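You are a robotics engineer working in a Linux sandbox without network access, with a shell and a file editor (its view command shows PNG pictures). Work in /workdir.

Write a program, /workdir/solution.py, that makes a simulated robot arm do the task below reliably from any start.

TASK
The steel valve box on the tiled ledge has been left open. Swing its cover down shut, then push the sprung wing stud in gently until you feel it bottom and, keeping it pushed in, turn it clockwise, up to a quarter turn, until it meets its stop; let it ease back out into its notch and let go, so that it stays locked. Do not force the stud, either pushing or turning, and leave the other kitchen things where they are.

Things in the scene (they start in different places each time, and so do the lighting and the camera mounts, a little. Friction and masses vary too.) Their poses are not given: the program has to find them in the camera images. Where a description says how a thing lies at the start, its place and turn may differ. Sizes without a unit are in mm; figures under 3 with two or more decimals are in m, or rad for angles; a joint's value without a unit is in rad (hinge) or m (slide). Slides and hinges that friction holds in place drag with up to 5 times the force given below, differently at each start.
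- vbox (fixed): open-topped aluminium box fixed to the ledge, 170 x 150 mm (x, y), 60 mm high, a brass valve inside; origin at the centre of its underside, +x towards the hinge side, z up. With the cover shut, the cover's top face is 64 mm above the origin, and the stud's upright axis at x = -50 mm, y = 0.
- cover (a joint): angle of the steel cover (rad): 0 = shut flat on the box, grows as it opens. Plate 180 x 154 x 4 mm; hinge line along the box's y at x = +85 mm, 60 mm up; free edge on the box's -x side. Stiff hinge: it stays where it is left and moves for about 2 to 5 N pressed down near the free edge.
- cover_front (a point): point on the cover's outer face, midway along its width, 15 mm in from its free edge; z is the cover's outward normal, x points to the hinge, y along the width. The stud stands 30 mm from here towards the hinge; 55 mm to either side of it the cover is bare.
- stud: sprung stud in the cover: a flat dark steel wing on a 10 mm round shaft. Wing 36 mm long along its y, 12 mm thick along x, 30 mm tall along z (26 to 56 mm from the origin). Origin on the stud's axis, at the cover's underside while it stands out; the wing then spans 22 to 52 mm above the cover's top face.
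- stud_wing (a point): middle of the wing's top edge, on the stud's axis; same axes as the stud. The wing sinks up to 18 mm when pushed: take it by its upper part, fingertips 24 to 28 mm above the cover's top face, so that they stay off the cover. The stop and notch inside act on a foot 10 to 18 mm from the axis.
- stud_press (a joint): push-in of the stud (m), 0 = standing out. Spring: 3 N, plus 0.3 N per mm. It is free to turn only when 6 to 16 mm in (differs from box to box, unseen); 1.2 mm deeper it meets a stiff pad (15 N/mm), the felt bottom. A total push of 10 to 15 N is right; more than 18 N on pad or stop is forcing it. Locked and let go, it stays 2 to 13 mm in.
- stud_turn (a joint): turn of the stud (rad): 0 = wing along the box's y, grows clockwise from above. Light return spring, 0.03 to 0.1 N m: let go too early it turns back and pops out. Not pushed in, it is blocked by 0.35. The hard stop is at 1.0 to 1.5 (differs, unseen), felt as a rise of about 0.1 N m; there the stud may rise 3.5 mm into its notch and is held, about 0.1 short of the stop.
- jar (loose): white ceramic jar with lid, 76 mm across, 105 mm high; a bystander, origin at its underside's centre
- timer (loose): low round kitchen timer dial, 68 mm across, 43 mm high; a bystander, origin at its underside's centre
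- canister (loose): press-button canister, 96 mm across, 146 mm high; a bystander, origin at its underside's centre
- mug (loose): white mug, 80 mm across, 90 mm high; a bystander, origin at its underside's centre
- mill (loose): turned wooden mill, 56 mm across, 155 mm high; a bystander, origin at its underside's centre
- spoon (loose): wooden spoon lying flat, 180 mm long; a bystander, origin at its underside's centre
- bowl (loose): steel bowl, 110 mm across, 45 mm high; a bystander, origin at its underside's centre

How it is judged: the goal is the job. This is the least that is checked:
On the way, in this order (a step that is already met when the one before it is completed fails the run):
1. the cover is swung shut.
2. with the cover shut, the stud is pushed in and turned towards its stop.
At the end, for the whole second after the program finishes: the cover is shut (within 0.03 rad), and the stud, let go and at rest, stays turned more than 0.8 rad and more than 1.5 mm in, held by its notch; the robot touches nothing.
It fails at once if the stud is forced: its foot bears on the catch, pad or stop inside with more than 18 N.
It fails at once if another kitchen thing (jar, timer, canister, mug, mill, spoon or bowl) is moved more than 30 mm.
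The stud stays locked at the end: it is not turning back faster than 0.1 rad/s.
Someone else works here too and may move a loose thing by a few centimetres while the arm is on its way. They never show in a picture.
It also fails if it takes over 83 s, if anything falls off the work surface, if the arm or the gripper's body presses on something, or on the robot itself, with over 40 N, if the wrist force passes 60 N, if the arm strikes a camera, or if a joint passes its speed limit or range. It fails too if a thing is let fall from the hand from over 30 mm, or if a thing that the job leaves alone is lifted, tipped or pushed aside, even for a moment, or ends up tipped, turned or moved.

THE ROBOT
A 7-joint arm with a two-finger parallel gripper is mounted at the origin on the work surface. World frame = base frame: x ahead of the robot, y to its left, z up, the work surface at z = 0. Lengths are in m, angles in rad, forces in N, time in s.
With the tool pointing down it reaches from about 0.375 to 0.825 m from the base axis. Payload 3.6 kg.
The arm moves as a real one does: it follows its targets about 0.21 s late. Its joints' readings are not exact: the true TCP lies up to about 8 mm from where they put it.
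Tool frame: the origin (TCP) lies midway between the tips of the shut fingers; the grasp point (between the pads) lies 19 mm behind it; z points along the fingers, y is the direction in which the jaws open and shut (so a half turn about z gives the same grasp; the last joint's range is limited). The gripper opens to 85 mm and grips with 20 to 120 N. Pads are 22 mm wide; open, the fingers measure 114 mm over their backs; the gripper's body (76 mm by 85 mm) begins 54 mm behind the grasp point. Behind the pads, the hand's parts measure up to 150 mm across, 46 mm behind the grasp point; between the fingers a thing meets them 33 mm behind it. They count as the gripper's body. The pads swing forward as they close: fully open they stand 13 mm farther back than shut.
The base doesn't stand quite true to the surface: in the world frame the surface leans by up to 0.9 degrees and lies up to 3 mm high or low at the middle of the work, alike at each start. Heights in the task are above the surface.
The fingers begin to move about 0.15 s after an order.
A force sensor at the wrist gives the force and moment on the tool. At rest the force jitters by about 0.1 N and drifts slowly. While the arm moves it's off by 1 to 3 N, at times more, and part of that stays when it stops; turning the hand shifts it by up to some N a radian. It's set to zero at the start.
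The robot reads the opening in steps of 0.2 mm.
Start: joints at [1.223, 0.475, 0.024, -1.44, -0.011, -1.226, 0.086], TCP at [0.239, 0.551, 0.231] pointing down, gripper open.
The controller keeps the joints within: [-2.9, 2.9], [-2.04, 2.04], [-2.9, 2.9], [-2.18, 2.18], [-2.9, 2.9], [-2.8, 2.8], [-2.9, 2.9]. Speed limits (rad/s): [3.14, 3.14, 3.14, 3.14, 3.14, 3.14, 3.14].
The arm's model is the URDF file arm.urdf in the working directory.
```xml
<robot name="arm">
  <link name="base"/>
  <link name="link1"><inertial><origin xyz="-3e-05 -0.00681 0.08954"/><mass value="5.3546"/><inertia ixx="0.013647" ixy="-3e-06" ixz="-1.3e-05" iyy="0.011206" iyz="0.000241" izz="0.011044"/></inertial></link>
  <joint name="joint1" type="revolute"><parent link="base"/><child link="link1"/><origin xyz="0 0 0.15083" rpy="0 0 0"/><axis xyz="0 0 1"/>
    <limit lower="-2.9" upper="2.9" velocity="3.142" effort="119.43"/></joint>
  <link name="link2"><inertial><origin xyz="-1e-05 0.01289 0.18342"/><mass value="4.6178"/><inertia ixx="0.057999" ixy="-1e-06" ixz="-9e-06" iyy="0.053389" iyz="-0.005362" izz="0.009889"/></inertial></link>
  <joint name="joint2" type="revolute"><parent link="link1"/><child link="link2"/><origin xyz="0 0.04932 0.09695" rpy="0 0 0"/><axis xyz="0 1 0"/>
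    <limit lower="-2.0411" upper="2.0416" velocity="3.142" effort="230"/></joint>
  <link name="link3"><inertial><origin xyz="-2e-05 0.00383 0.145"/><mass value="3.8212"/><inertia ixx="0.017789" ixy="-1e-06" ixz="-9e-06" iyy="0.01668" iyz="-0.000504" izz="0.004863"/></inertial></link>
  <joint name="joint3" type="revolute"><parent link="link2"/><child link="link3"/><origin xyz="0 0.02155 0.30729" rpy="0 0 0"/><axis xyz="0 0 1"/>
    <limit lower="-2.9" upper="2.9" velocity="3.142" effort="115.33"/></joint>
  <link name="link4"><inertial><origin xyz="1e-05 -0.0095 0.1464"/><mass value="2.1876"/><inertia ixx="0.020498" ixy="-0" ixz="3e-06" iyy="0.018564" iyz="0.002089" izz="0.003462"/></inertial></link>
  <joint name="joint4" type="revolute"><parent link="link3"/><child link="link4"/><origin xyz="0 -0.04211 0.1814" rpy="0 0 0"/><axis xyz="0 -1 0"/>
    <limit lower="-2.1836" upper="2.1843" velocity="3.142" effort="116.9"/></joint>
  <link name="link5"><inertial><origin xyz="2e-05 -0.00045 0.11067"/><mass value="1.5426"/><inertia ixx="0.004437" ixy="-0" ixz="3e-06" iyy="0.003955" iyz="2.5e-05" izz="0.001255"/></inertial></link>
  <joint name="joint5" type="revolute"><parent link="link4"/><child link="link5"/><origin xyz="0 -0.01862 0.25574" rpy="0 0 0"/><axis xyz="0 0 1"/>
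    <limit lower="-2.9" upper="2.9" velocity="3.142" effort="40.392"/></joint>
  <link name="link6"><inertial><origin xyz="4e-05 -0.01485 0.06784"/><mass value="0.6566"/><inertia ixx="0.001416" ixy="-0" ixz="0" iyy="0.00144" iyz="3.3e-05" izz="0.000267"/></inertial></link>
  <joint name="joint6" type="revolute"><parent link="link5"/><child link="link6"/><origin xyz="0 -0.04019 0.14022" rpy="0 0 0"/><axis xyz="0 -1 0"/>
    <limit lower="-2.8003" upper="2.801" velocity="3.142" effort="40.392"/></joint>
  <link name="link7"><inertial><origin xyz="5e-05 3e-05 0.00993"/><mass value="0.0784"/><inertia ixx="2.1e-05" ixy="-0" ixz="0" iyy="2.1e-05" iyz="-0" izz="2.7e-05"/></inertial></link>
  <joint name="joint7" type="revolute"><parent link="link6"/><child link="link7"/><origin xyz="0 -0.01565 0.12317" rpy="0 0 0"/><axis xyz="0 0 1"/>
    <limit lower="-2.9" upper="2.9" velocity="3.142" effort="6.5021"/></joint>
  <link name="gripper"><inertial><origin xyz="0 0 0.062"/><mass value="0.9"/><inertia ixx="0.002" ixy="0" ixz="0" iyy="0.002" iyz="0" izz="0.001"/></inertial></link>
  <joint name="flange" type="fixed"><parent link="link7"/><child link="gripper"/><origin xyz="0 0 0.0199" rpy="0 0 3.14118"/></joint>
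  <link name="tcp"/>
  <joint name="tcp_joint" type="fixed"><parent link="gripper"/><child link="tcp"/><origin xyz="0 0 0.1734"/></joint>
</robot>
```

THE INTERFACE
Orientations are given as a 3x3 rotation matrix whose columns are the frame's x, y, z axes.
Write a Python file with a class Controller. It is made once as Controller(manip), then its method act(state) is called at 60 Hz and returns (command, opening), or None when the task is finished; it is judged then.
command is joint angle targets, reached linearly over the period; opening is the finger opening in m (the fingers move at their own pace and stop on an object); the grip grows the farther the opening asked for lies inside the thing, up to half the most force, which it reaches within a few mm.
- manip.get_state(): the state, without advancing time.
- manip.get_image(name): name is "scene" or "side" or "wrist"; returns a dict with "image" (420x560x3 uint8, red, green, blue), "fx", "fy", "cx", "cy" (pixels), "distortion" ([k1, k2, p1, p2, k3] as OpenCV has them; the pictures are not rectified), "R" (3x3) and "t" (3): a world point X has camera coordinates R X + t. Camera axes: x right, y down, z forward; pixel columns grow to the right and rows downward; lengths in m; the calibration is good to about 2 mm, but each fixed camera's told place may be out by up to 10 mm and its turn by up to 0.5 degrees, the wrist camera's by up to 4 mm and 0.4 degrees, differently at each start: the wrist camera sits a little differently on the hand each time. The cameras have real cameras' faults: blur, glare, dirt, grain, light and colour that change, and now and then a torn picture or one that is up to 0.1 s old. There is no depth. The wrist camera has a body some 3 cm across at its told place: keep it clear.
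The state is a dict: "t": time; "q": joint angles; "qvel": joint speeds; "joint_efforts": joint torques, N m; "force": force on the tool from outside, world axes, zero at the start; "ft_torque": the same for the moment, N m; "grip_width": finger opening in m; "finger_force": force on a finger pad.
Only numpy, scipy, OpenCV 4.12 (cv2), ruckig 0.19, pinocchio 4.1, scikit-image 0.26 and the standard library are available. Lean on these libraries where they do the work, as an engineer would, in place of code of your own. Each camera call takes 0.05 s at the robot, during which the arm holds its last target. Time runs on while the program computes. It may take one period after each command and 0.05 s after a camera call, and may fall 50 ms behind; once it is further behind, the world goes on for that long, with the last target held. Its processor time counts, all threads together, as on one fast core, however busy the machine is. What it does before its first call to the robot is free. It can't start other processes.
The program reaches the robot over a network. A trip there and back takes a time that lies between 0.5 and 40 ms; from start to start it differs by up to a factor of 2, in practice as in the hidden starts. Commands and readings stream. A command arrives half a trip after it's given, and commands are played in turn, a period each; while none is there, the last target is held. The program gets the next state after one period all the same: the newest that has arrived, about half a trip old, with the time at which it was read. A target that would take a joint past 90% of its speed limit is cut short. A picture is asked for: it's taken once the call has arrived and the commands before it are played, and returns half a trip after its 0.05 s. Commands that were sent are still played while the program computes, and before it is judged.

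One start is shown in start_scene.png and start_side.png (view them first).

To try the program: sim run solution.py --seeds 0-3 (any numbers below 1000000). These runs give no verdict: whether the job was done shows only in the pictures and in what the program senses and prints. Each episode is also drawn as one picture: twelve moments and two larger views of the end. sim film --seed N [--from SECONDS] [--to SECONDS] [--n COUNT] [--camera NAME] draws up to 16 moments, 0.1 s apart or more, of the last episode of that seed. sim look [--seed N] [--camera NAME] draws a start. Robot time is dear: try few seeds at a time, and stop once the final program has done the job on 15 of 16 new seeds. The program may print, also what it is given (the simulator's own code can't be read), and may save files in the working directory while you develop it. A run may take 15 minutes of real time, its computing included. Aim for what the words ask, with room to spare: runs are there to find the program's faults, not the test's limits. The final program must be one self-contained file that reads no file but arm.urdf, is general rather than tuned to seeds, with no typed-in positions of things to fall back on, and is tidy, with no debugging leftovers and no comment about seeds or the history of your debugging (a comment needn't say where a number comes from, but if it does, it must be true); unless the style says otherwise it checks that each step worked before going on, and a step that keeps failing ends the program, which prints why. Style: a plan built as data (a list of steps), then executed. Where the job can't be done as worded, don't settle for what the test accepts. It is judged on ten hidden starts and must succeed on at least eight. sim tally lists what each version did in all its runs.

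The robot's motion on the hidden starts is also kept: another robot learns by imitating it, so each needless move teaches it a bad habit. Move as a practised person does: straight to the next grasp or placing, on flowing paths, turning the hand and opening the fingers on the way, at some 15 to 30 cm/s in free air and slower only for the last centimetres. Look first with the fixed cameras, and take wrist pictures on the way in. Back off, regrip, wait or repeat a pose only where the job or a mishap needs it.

```bash
cd /workdir; ls -la; sim --help; cat arm.urdf | head -5; python3 --version; nproc
```

View /workdir/start_scene.png

View /workdir/start_side.png

```text
total 588
drwxr-xr-x  3 agent agent   4096 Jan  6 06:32 .
drwxr-xr-x 23 root  root    4096 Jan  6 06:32 ..
-rw-r--r--  1 agent agent   3479 Jan  1  1970 arm.urdf
drwxr-xr-x  2 agent agent   4096 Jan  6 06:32 pics
-rw-r--r--  1 agent agent 267191 Jan  1  1970 start_scene.png
-rw-r--r--  1 agent agent 315239 Jan  1  1970 start_side.png
usage: sim [-h] {run,look,film,tally} ...

positional arguments:
  {run,look,film,tally}

options:
  -h, --help            show this help message and exit
<robot name="arm">
  <link name="base"/>
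  <link name="link1"><inertial><origin xyz="-3e-05 -0.00681 0.08954"/><mass value="5.3546"/><inertia ixx="0.013647" ixy="-3e-06" ixz="-1.3e-05" iyy="0.011206" iyz="0.000241" izz="0.011044"/></inertial></link>
  <joint name="joint1" type="revolute"><parent link="base"/><child link="link1"/><origin xyz="0 0 0.15083" rpy="0 0 0"/><axis xyz="0 0 1"/>
    <limit lower="-2.9" upper="2.9" velocity="3.142" effort="119.43"/></joint>
Python 3.13.15
4
```

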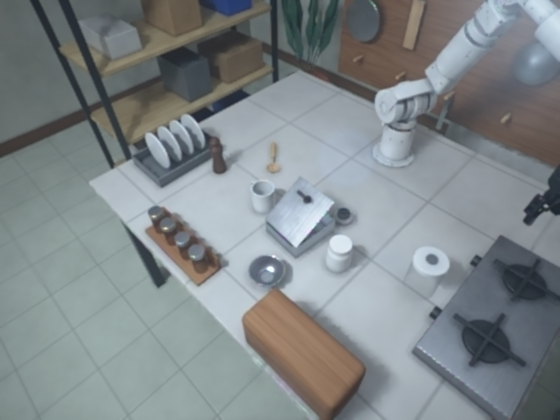

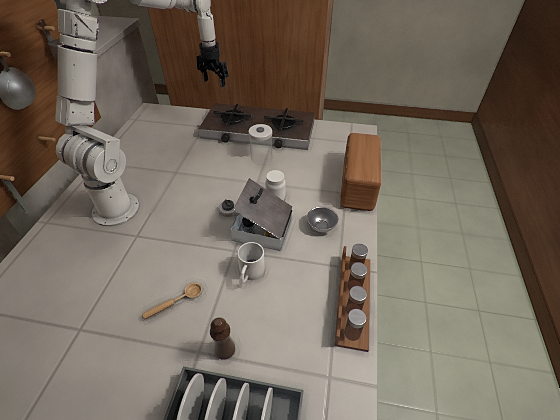

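```bash
cd /workdir; for c in run look film tally; do sim $c --help; done; ls pics; sim tally; for s in 0 1 2 3; do sim look --seed $s; done; ls pics
```

```text
usage: sim run [-h] [--seeds SEEDS] [--film] program

positional arguments:
  program

options:
  -h, --help     show this help message and exit
  --seeds SEEDS
  --film
usage: sim look [-h] [--seed SEED] [--camera CAMERA]

options:
  -h, --help       show this help message and exit
  --seed SEED
  --camera CAMERA
usage: sim film [-h] [--seed SEED] [--from START] [--to STOP] [--n N]
                [--camera CAMERA]

options:
  -h, --help       show this help message and exit
  --seed SEED
  --from START
  --to STOP
  --n N
  --camera CAMERA
usage: sim tally [-h] [program]

positional arguments:
  program

options:
  -h, --help  show this help message and exit
no runs yet
picture: /workdir/pics/look_1.png
picture: /workdir/pics/look_2.png
picture: /workdir/pics/look_3.png
picture: /workdir/pics/look_4.png
look_1.png
look_2.png
look_3.png
look_4.png
```

View /workdir/pics/look_1.png

View /workdir/pics/look_2.png

View /workdir/pics/look_3.png

View /workdir/pics/look_4.png

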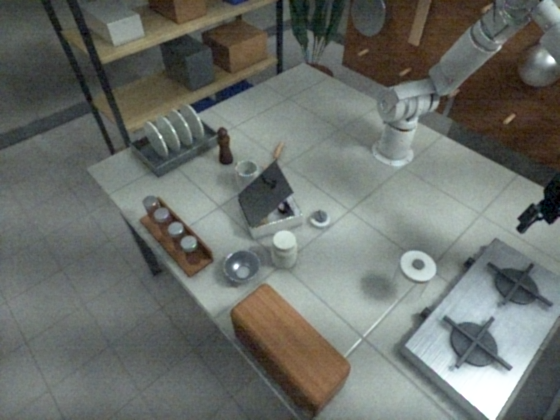

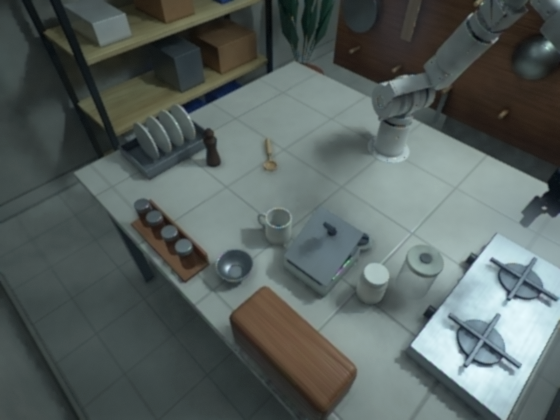

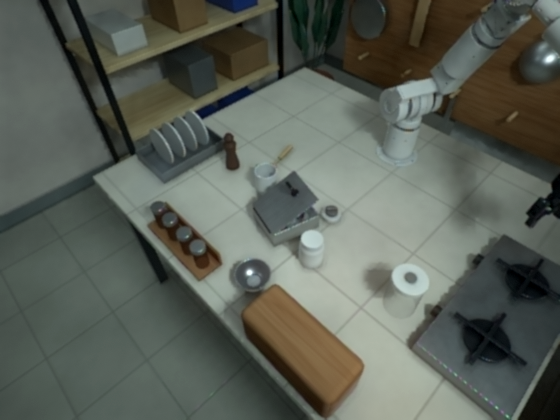

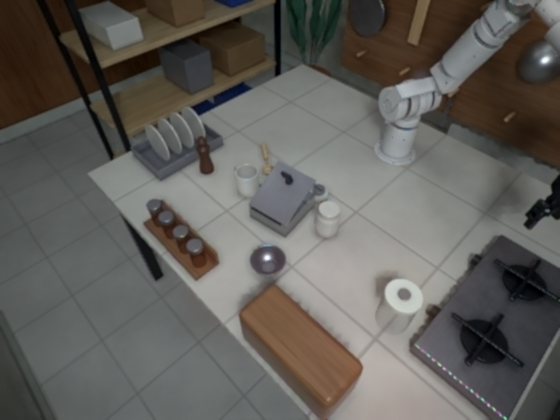

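```bash
cd /workdir; mkdir -p dev data; cat > dev/probe0.py <<'E'
import pickle, os, time, numpy as np
class Controller:
    def __init__(s, manip):
        s.m=manip
    def act(s, st):
        d={'state':st}
        for n in ('scene','side','wrist'):
            d[n]=s.m.get_image(n)
        d['state2']=s.m.get_state()
        k=len([f for f in os.listdir('data') if f.startswith('s_')])
        pickle.dump(d,open('data/s_%03d_%d.pkl'%(k,os.getpid()),'wb'))
        np.set_printoptions(precision=4,suppress=True)
        print(k, st, d['state2']['t'])
        for n in ('scene','side','wrist'):
            print(n,{a:b for a,b in d[n].items() if a!='image'})
        return None
E
time sim run dev/probe0.py --seeds 0-1; ls data pics
```

```text
seed 0: ran (1.5 s)
  peaks (forces smoothed over 0.04 s; joint_speed as a share of its limit): {'wrist_N': 0.22, 'joint_speed': 0.0}
  printed:
    0 {'t': 0.0, 'q': array([ 1.2265,  0.4755,  0.0264, -1.4437, -0.0082, -1.224 ,  0.0863]), 'qvel': array([-0.0088, -0.0014, -0.0059, -0.0001, -0.0014,  0.003 ,  0.0002]), 'joint_efforts': array([ -0.7559, -48.3981,  -2.5365,  13.503 ,  -1.2132,   0.0597,
             0.0454]), 'force': array([0., 0., 0.]), 'ft_torque': array([-0.0016, -0.0011, -0.0025]), 'finger_force': 0.0, 'grip_width': 0.08536} 0.1917
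    scene {'fx': 374.24333333333334, 'fy': 374.24333333333334, 'cx': 279.5, 'cy': 209.5, 'distortion': array([-0.05,  0.06,  0.  ,  0.  ,  0.  ]), 'R': array([[-0.728 ,  0.6851,  0.0246],
           [ 0.5105,  0.5657, -0.6476],
           [-0.4576, -0.4589, -0.7616]]), 't': array([ 0.4435, -0.2205,  1.5104])}
    side {'fx': 360.955, 'fy': 360.955, 'cx': 279.5, 'cy': 209.5, 'distortion': array([-0.,  0.,  0.,  0.,  0.]), 'R': array([[ 0.9801,  0.1986, -0.0021],
           [ 0.1352, -0.6748, -0.7255],
           [-0.1455,  0.7108, -0.6882]]), 't': array([-0.6064,  0.    ,  1.3358])}
    wrist {'fx': 388.41249999999997, 'fy': 388.41249999999997, 'cx': 283.1575, 'cy': 218.01375, 'distortion': array([0.1572, 0.    , 0.    , 0.    , 0.    ]), 'R': array([[ 0.9194, -0.3934, -0.0042],
           [-0.3706, -0.8695,  0.3266],
           [-0.1322, -0.2987, -0.9451]]), 't': array([-0.0062,  0.5245,  0.5741])}
seed 1: ran (1.51 s)
  peaks (forces smoothed over 0.04 s; joint_speed as a share of its limit): {'wrist_N': 0.22, 'joint_speed': 0.0}
  printed:
    1 {'t': 0.0, 'q': array([ 1.2265,  0.4755,  0.0264, -1.4437, -0.0082, -1.224 ,  0.0863]), 'qvel': array([-0.0086, -0.0008, -0.0026,  0.0014, -0.0012,  0.0017,  0.0007]), 'joint_efforts': array([ -0.7493, -48.3488,  -2.5128,  13.5616,  -1.1693,   0.0787,
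             0.0447]), 'force': array([0., 0., 0.]), 'ft_torque': array([ 0.0024, -0.0056,  0.0016]), 'finger_force': 0.0, 'grip_width': 0.08536} 0.2
    scene {'fx': 374.24333333333334, 'fy': 374.24333333333334, 'cx': 279.5, 'cy': 209.5, 'distortion': array([-0.05,  0.06,  0.  ,  0.  ,  0.  ]), 'R': array([[-0.7076,  0.7063,  0.0202],
           [ 0.5275,  0.547 , -0.65  ],
           [-0.4701, -0.4493, -0.7597]]), 't': array([ 0.4318, -0.2467,  1.4785])}
    side {'fx': 360.955, 'fy': 360.955, 'cx': 279.5, 'cy': 209.5, 'distortion': array([-0.,  0.,  0.,  0.,  0.]), 'R': array([[ 0.9846,  0.1726, -0.0286],
           [ 0.1005, -0.6917, -0.7152],
           [-0.1432,  0.7013, -0.6983]]), 't': array([-0.609 ,  0.0243,  1.3363])}
    wrist {'fx': 388.41249999999997, 'fy': 388.41249999999997, 'cx': 283.1575, 'cy': 218.01375, 'distortion': array([0.1572, 0.    , 0.    , 0.    , 0.    ]), 'R': array([[ 0.9194, -0.3933, -0.0042],
           [-0.3705, -0.8695,  0.3266],
           [-0.1321, -0.2987, -0.9451]]), 't': array([-0.0062,  0.5245,  0.5741])}
2 run
data:
s_000_1182.pkl
s_001_1183.pkl

pics:
look_1.png
look_2.png
look_3.png
look_4.png

real	0m12.590s
user	0m0.066s
sys	0m0.016s
```

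```bash
cd /workdir; time sim run dev/probe0.py --seeds 2-23 | grep -c ran; ls data; cat > dev/sheet.py <<'E'
import pickle,glob,cv2,numpy as np
fs=sorted(glob.glob('data/s_*'))
def proj(c,X):
    return cv2.projectPoints(np.array(X,float).reshape(-1,3),cv2.Rodrigues(c['R'])[0],c['t'],np.array([[c['fx'],0,c['cx']],[0,c['fy'],c['cy']],[0,0,1]]),c['distortion'])[0].reshape(-1,2)
for n in ('scene','side'):
    T=[]
    for f in fs:
        d=pickle.load(open(f,'rb'));c=d[n]
        u,v=proj(c,[0.58,0,0.05])[0].astype(int)
        T.append(cv2.resize(c['image'][v-70:v+70,u-80:u+80],None,fx=2,fy=2,interpolation=cv2.INTER_CUBIC))
    S=np.vstack([np.hstack(T[i:i+6]) for i in range(0,24,6)])
    cv2.imwrite('pics/sheet_%s.png'%n,S[...,::-1])
d=pickle.load(open(fs[0],'rb'));cv2.imwrite('pics/w.png',d['wrist']['image'][...,::-1])
for n in ('scene','side','wrist'): print(-d[n]['R'].T@d[n]['t'])
E
python3 dev/sheet.py
```

```text
22
s_000_1182.pkl
s_001_1183.pkl
s_002_1517.pkl
s_003_1511.pkl
s_004_1514.pkl
s_005_1516.pkl
s_006_2140.pkl
s_007_2128.pkl
s_008_2185.pkl
s_009_2188.pkl
s_010_2617.pkl
s_011_2711.pkl
s_012_2833.pkl
s_013_2829.pkl
s_014_3172.pkl
s_015_3325.pkl
s_016_3559.pkl
s_017_3484.pkl
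s_018_3771.pkl
s_019_3998.pkl
s_020_4266.pkl
s_021_4311.pkl
s_022_4415.pkl
s_023_4719.pkl
[1.12660635 0.51401971 0.9965849 ]
[ 0.78863016 -0.82902504  0.91808871]
[0.27590007 0.62511058 0.37130893]

real	1m23.354s
user	0m0.070s
sys	0m0.023s
```

View /workdir/pics/sheet_scene.png

View /workdir/pics/sheet_side.png

View /workdir/pics/w.png

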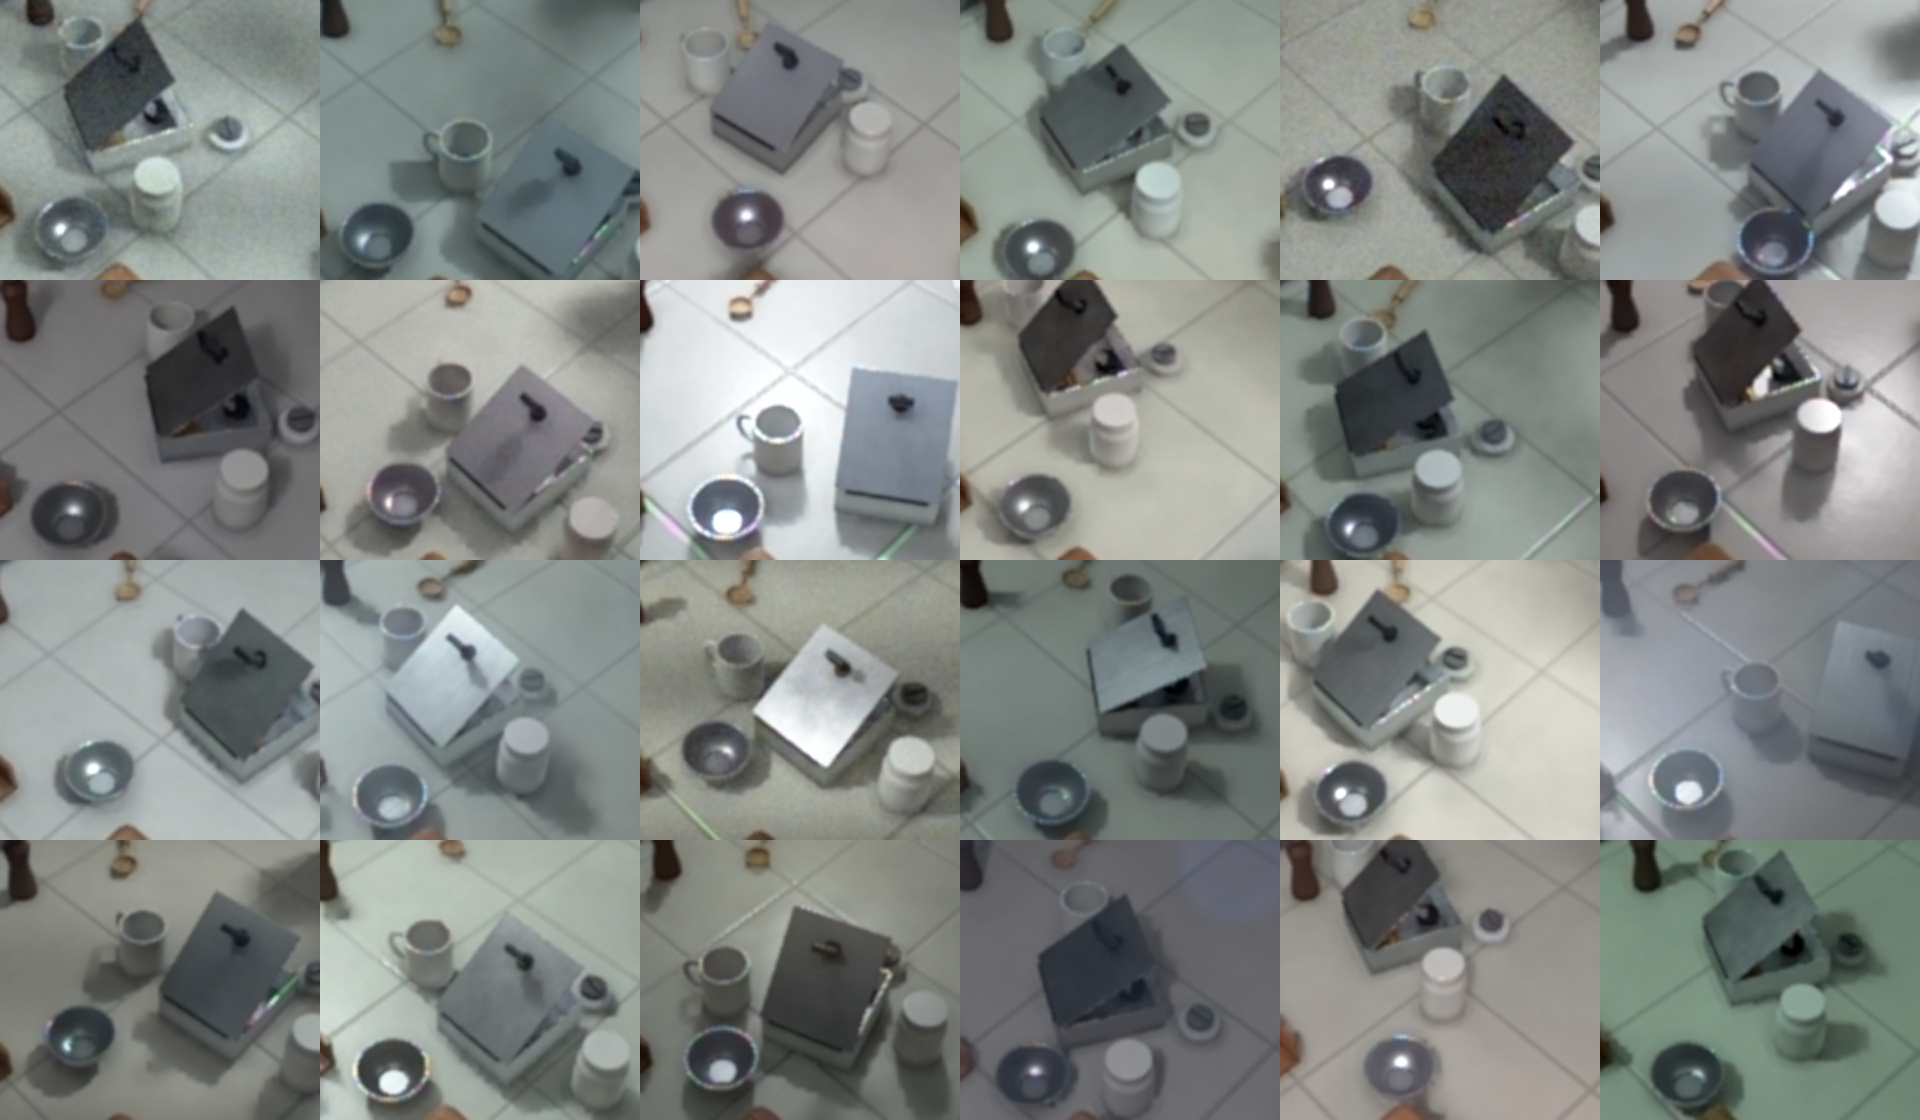

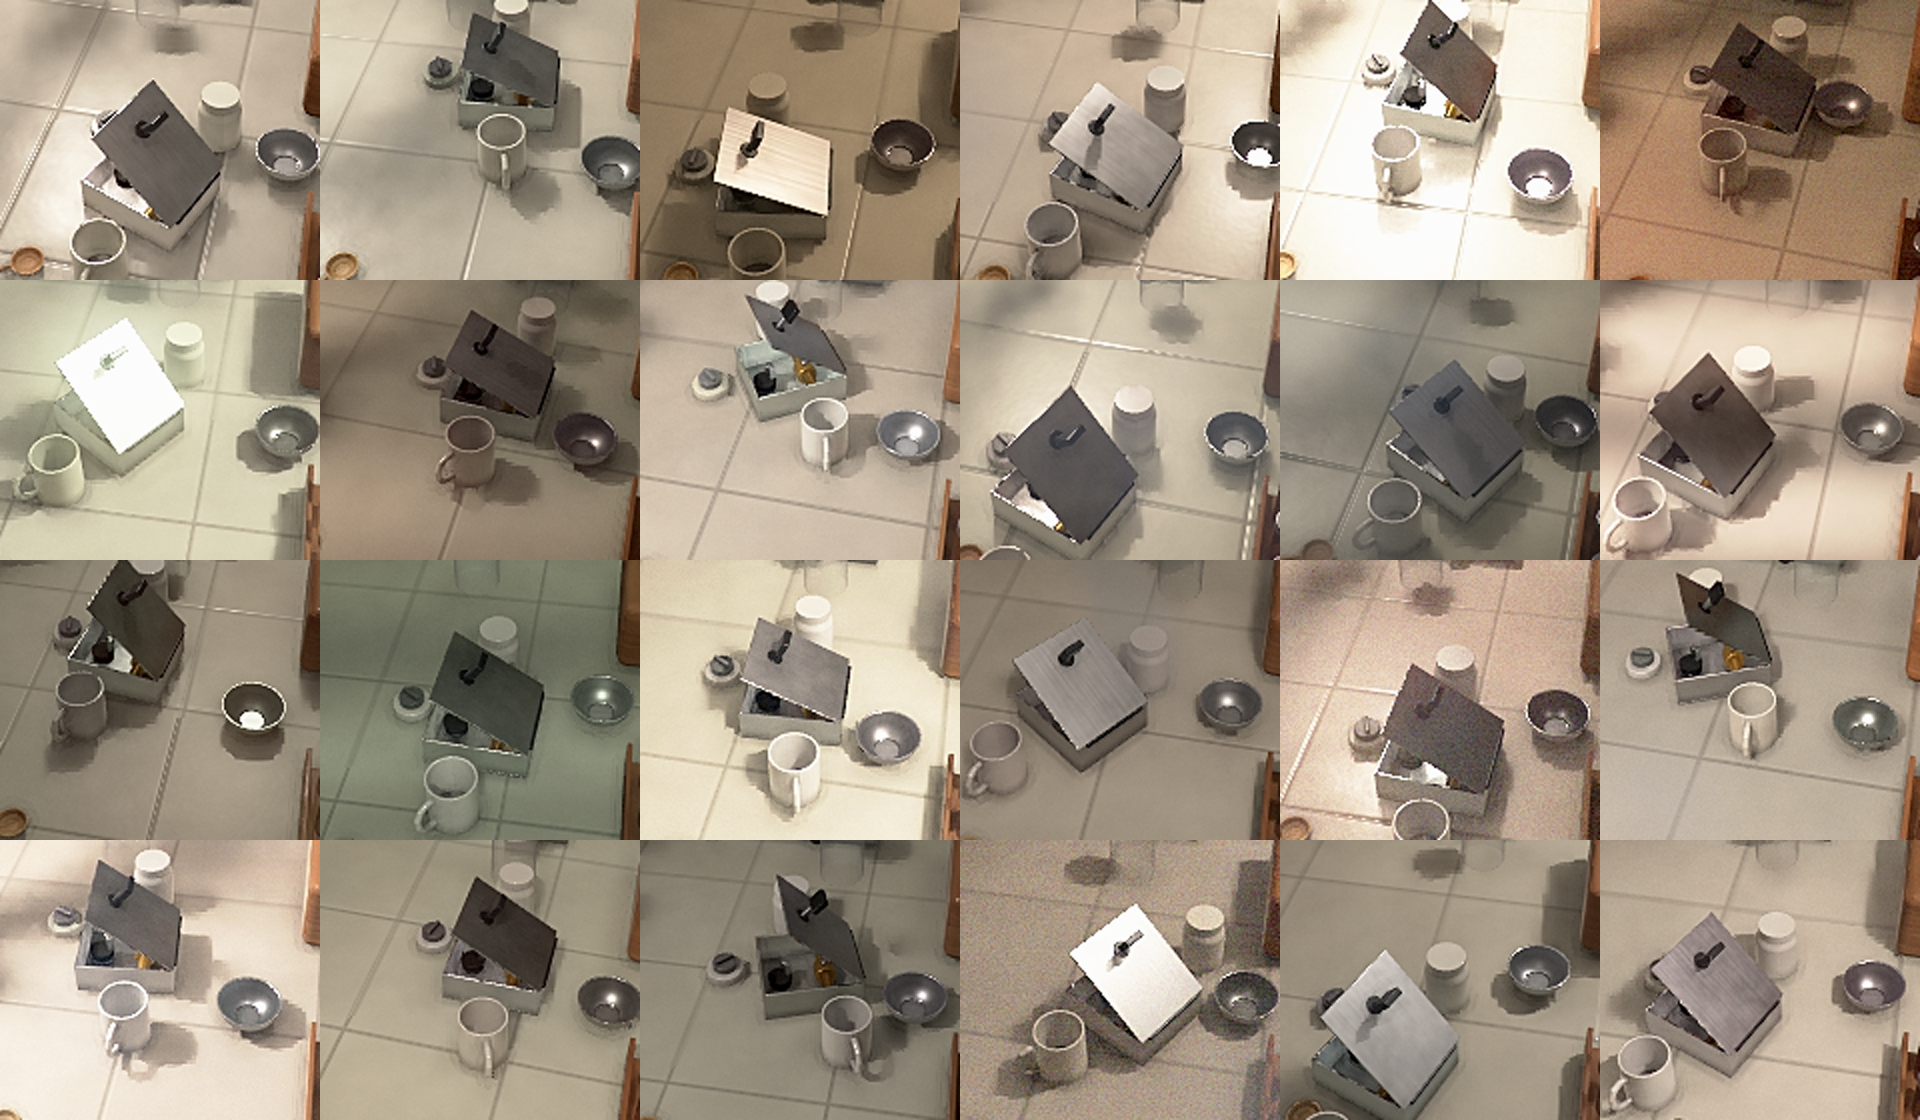

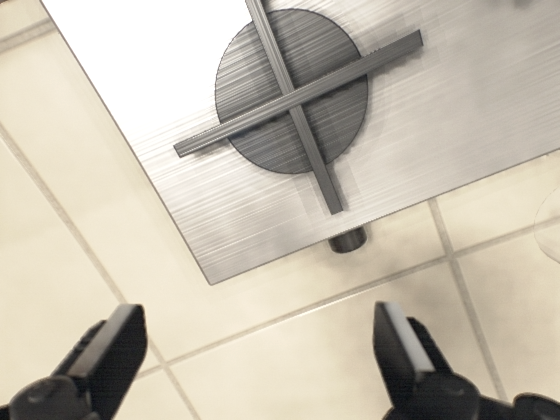

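```bash
cd /workdir; cat > dev/vis0.py <<'E'
import numpy as np, cv2, time, pickle, glob
cv2.setNumThreads(1)
HINGE=np.array([0.085,0,0.060])
COVER=np.array([[-0.095,-0.077,0.064],[-0.095,0.077,0.064],[0.085,0.077,0.064],[0.085,-0.077,0.064]])
class View:
    def __init__(s,c):
        s.K=np.array([[c['fx'],0,c['cx']],[0,c['fy'],c['cy']],[0,0,1]])
        s.R=np.array(c['R']);s.t=np.array(c['t'])
        s.img=cv2.undistort(c['image'],s.K,np.array(c['distortion']))
        s.eye=-s.R.T@s.t
    def project(s,X):
        p=(X@s.R.T+s.t)@s.K.T
        return p[...,:2]/p[...,2:]
    def maps(s,spread,nb=12):
        L=cv2.GaussianBlur(np.log(s.img.astype(np.float32).mean(2)+12),(0,0),1.0)
        gx=cv2.Sobel(L,cv2.CV_32F,1,0)/8;gy=cv2.Sobel(L,cv2.CV_32F,0,1)/8
        m=np.hypot(gx,gy)+1e-6
        st=m/(m+0.03)
        out=[]
        for k in range(nb):
            a=k*np.pi/nb
            c=(-np.sin(a)*gx+np.cos(a)*gy)/m
            c=c*c;c=c*c;c=c*c
            e=cv2.GaussianBlur(st*c,(0,0),1.0)
            e=cv2.dilate(e,cv2.getStructuringElement(cv2.MORPH_ELLIPSE,(2*spread+1,)*2))
            e[[0,-1]]=0;e[:,[0,-1]]=0
            out.append(e)
        return np.array(out)
def cover_pts(P,pts):
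    x,y,yaw,th=[P[:,i,None] for i in range(4)]
    u=pts[:,0]-HINGE[0];w=pts[:,2]-HINGE[2]
    bx=HINGE[0]+u*np.cos(th)+w*np.sin(th);bz=HINGE[2]-u*np.sin(th)+w*np.cos(th);by=pts[:,1]
    return np.stack([x+bx*np.cos(yaw)-by*np.sin(yaw),y+bx*np.sin(yaw)+by*np.cos(yaw),bz],-1)
def score(v,M,C,n=6):
    a=v.project(C).astype(np.float32);d=np.roll(a,-1,1)-a
    nb,H,W=M.shape
    k=np.rint(np.arctan2(d[...,1],d[...,0])*(nb/np.pi)).astype(np.int32)%nb*(H*W)
    tot=0;Mf=M.ravel()
    for f in (np.arange(n,dtype=np.float32)+.5)/n:
        u=np.clip(a[...,0]+f*d[...,0]+.5,0,W-1).astype(np.int32);w=np.clip(a[...,1]+f*d[...,1]+.5,0,H-1).astype(np.int32)
        tot=tot+Mf[k+w*W+u]
    return np.sqrt(tot/n).mean(1)
if __name__=='__main__':
    T={0:[],1:[]};res=[]
    for f in sorted(glob.glob('data/s_*')):
        d=pickle.load(open(f,'rb'));t0=time.process_time()
        V=[View(d[n]) for n in('scene','side')]
        M=[v.maps(3) for v in V]
        t1=time.process_time()
        P=np.stack(np.meshgrid(np.arange(.38,.82,.018),np.arange(-.35,.35,.018),np.arange(-1.5,1.51,.15),np.arange(.15,1.3,.15),indexing='ij'),-1).reshape(-1,4)
        C=cover_pts(P,COVER)
        S=sum(score(v,m,C) for v,m in zip(V,M))
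        i=np.argsort(-S);b=P[i[0]]
        far=np.linalg.norm(C[i[:5000]]-C[i[0]],axis=2).max(1)>.06
        print(f,b.round(2),S[i[0]].round(3),S[i[:5000]][far][0].round(3),P[i[:5000]][far][0].round(2),round(t1-t0,2),round(time.process_time()-t1,2))
        res.append(b)
        for j,v in enumerate(V):
            p=v.project(C[i[0]]);u,w=v.project(np.array([b[0],b[1],.07])).astype(int)
            im=cv2.resize(v.img[w-50:w+50,u-55:u+55],None,fx=3,fy=3,interpolation=cv2.INTER_CUBIC)
            cv2.polylines(im,[((p-[u-55,w-50]+.5)*3).astype(np.int32)],True,(255,0,0),1)
            T[j].append(im)
    for j in T: cv2.imwrite('pics/c%d.png'%j,np.vstack([np.hstack(T[j][i:i+6]) for i in range(0,24,6)])[...,::-1])
E
python3 dev/vis0.py
```

```text
data/s_000_1182.pkl [ 0.58 -0.08 -0.45  0.75] 1.671 1.466 [ 0.6  -0.06 -0.45  0.3 ] 0.81 0.86
data/s_001_1183.pkl [ 0.6   0.15 -0.    0.45] 1.496 1.404 [ 0.6   0.19 -0.    0.15] 0.42 0.42
data/s_002_1517.pkl [ 0.56 -0.08  0.15  0.3 ] 1.618 1.493 [ 0.56 -0.1   0.3   0.6 ] 0.22 0.48
data/s_003_1511.pkl [ 0.58 -0.04 -0.3   0.45] 1.59 1.436 [ 0.58 -0.06 -0.15  0.15] 0.39 0.48
data/s_004_1514.pkl [ 0.56  0.12 -0.15  0.75] 1.731 1.57 [ 0.56  0.1  -0.    0.3 ] 0.27 0.67
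data/s_005_1516.pkl [ 0.54  0.1  -0.    0.6 ] 1.57 1.491 [ 0.76 -0.35 -1.5   0.75] 0.28 0.42
data/s_006_2140.pkl [ 0.51  0.03 -0.6   0.75] 1.616 1.504 [ 0.51  0.03 -0.75  0.45] 0.21 0.51
data/s_007_2128.pkl [ 0.6   0.1  -0.    0.45] 1.582 1.487 [ 0.58  0.08 -0.    0.15] 0.43 0.45
data/s_008_2185.pkl [0.52 0.14 0.6  0.75] 1.587 1.53 [0.54 0.14 0.75 1.05] 0.21 0.5
data/s_009_2188.pkl [ 0.54 -0.15 -0.45  0.75] 1.664 1.508 [ 0.54 -0.15 -0.45  0.3 ] 0.32 0.46
data/s_010_2617.pkl [ 0.61 -0.06 -0.45  0.6 ] 1.591 1.442 [ 0.63 -0.04 -0.6   0.15] 0.24 0.46
data/s_011_2711.pkl [ 0.51 -0.08 -0.3   0.9 ] 1.673 1.527 [ 0.52 -0.08 -0.45  0.45] 0.53 0.38
data/s_012_2833.pkl [ 0.49  0.12 -0.15  0.9 ] 1.642 1.466 [ 0.51  0.1  -0.    0.45] 0.2 0.44
data/s_013_2829.pkl [ 0.6  -0.04 -0.    0.6 ] 1.679 1.489 [ 0.6  -0.01 -0.15  0.3 ] 0.25 0.43
data/s_014_3172.pkl [ 0.56  0.03 -0.    0.45] 1.648 1.503 [ 0.58  0.03 -1.5   0.15] 0.2 0.41
data/s_015_3325.pkl [ 0.51 -0.01 -0.6   0.6 ] 1.503 1.448 [ 0.52 -0.01 -0.6   0.15] 0.29 0.41
data/s_016_3559.pkl [ 0.61 -0.12 -0.15  0.45] 1.605 1.463 [ 0.61 -0.12  0.15  0.15] 0.2 0.41
data/s_017_3484.pkl [0.47 0.12 0.45 0.6 ] 1.491 1.364 [0.52 0.32 1.5  0.6 ] 0.29 0.44
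data/s_018_3771.pkl [0.51 0.08 0.15 0.75] 1.558 1.483 [0.52 0.06 0.15 0.15] 0.24 0.59
data/s_019_3998.pkl [ 0.6   0.06 -0.    0.6 ] 1.584 1.469 [ 0.61  0.06 -0.    0.15] 0.5 0.42
data/s_020_4266.pkl [0.58 0.06 0.3  0.75] 1.625 1.498 [0.6  0.05 0.45 0.15] 0.26 0.59
data/s_021_4311.pkl [ 0.6  -0.03 -0.45  0.6 ] 1.659 1.554 [ 0.61 -0.01 -0.6   0.3 ] 0.31 0.52
data/s_022_4415.pkl [ 0.52 -0.17 -0.3   0.75] 1.665 1.529 [ 0.54 -0.15 -0.45  0.45] 0.27 0.48
data/s_023_4719.pkl [ 0.51 -0.06 -0.45  0.75] 1.575 1.445 [ 0.51 -0.08 -0.3   0.45] 0.64 0.61
```

View /workdir/pics/c0.png

View /workdir/pics/c1.png

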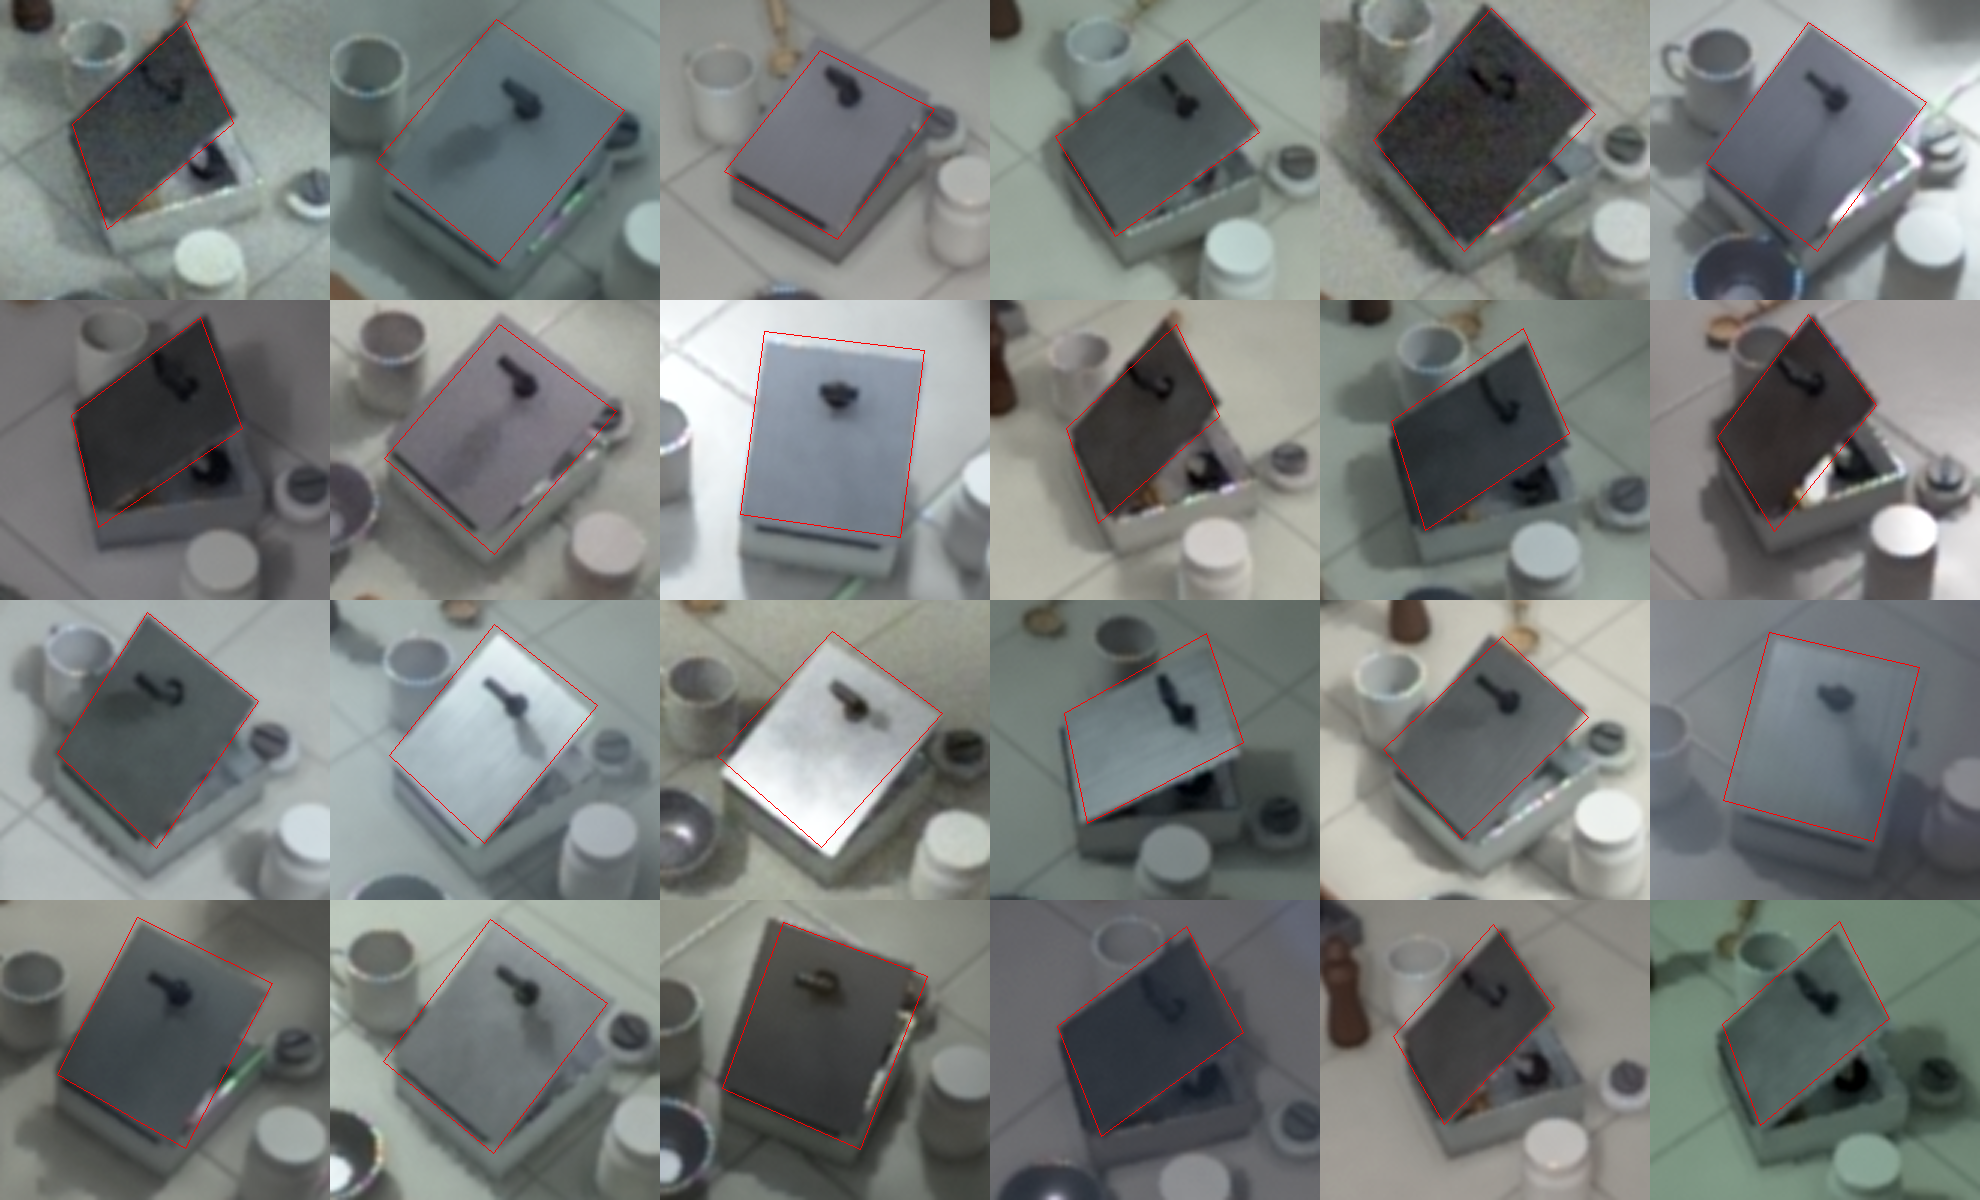

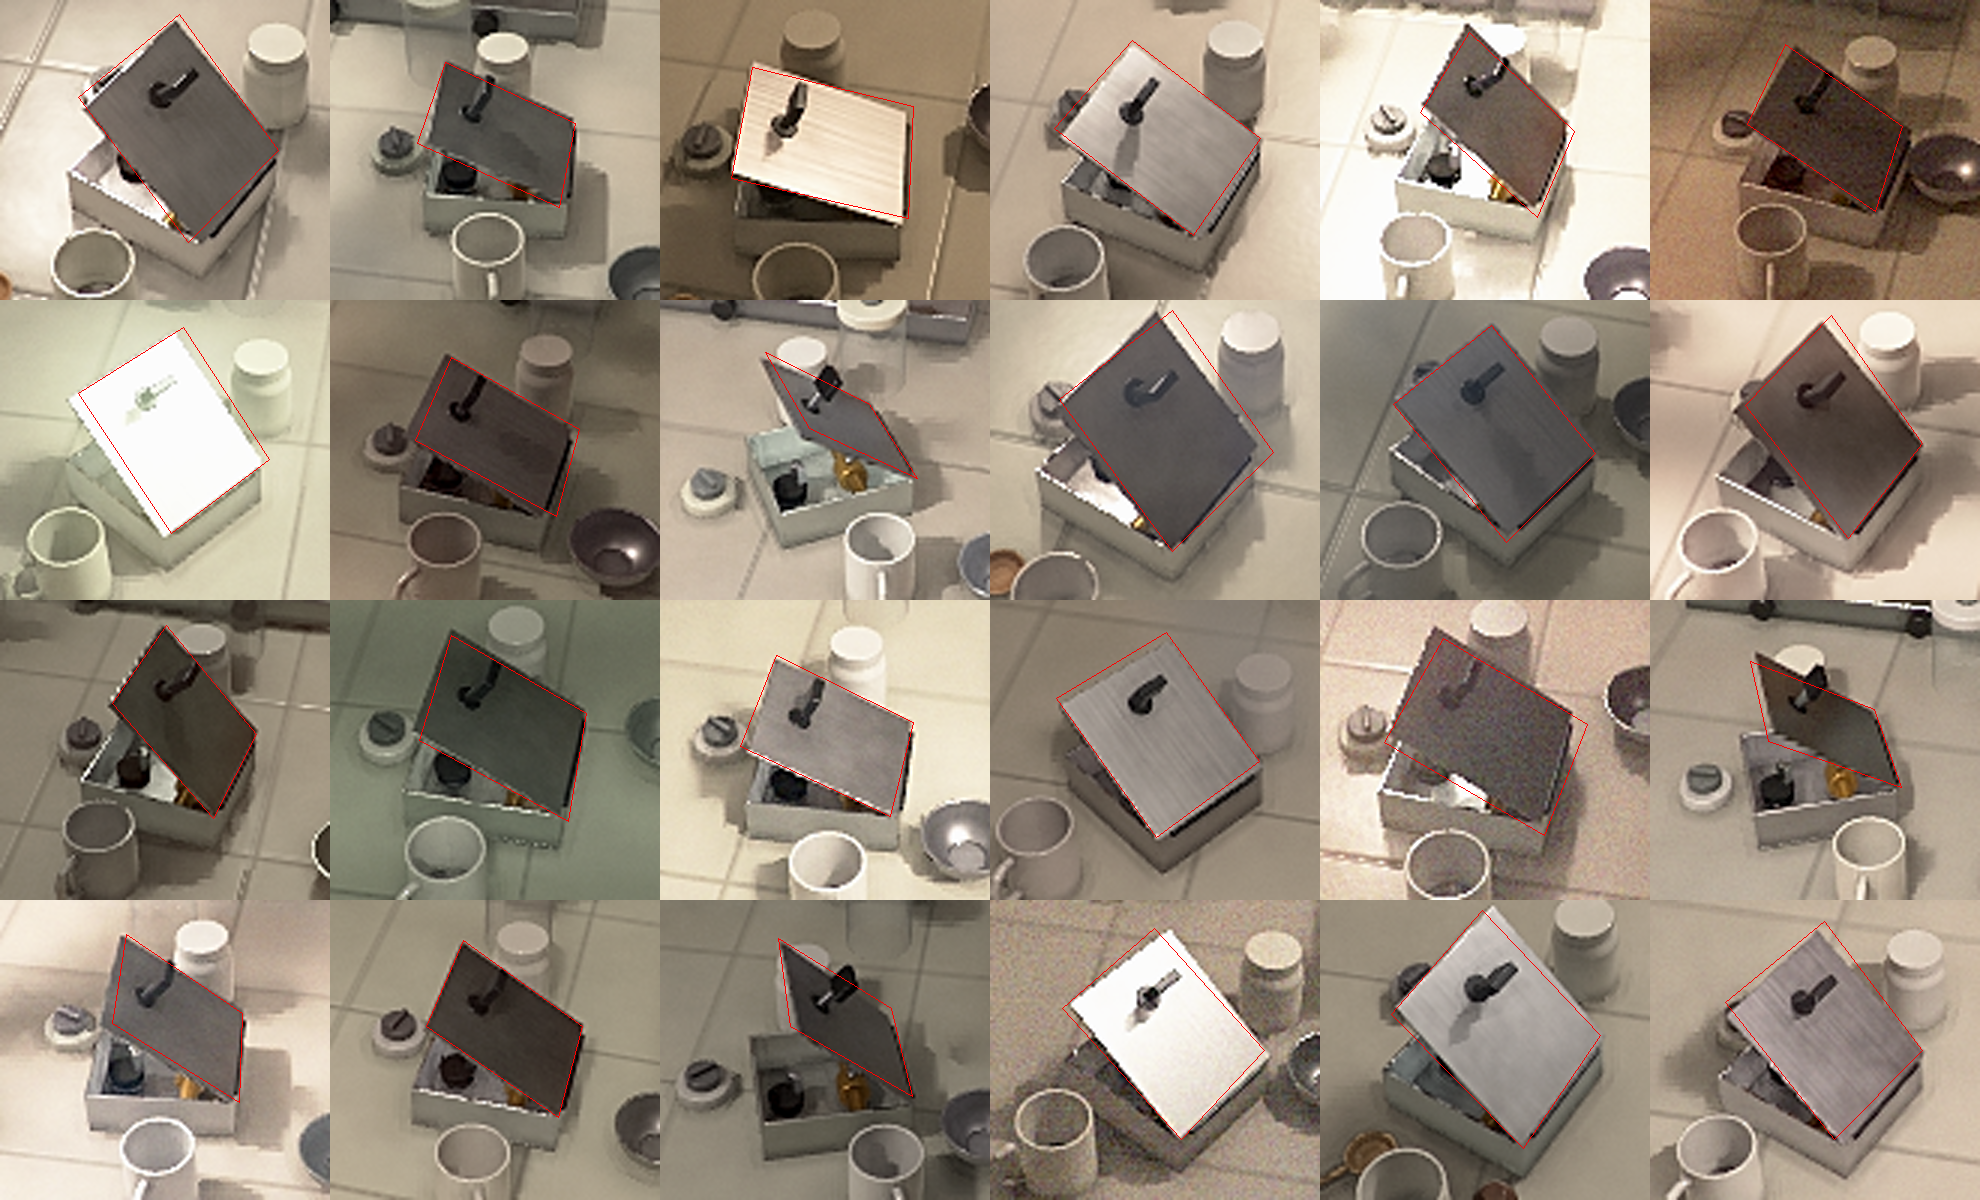

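```bash
cd /workdir; cat > dev/k.py <<'E'
import pinocchio as pin, numpy as np, pickle, glob
np.set_printoptions(precision=5,suppress=True)
m=pin.buildModelFromUrdf('arm.urdf');D=m.createData();f=m.getFrameId('tcp')
for fn in sorted(glob.glob('data/s_*'))[:5]:
    d=pickle.load(open(fn,'rb'));pin.framesForwardKinematics(m,D,d['state2']['q']);T=D.oMf[f]
    c=d['wrist'];print(T.rotation.T@(-c['R'].T@c['t']-T.translation), d['state2']['t'],c['fx'],c['cx'],c['cy'])
print(T);print(c['R']@T.rotation)
E
python3 dev/k.py
cat > dev/fing.py <<'E'
import pickle,glob,cv2,numpy as np
fs=sorted(glob.glob('data/s_*'))
T=[pickle.load(open(f,'rb'))['wrist']['image'][250:] for f in fs]
cv2.imwrite('pics/w.png',np.vstack([np.hstack(T[i:i+3]) for i in range(0,24,3)])[...,::-1])
E
python3 dev/fing.py
```

View /workdir/pics/w.png

```text
[ 0.08388  0.0092  -0.14184] 0.1917 388.41249999999997 283.1575 218.01375
[ 0.08387  0.00917 -0.14185] 0.2 388.41249999999997 283.1575 218.01375
[ 0.08387  0.00926 -0.14184] 0.2 388.41249999999997 283.1575 218.01375
[ 0.08387  0.00919 -0.14184] 0.2083 388.41249999999997 283.1575 218.01375
[ 0.08387  0.00917 -0.14185] 0.2 388.41249999999997 283.1575 218.01375
  R =
    0.392955     0.919546  -0.00461922
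    0.919556     -0.39296 -6.38552e-05
 -0.00187388  -0.00422253    -0.999989
  p = 0.233793 0.551606 0.229661

[[-0.00039  1.       0.00001]
 [-0.94576 -0.00036 -0.32486]
 [-0.32486 -0.00014  0.94576]]
```

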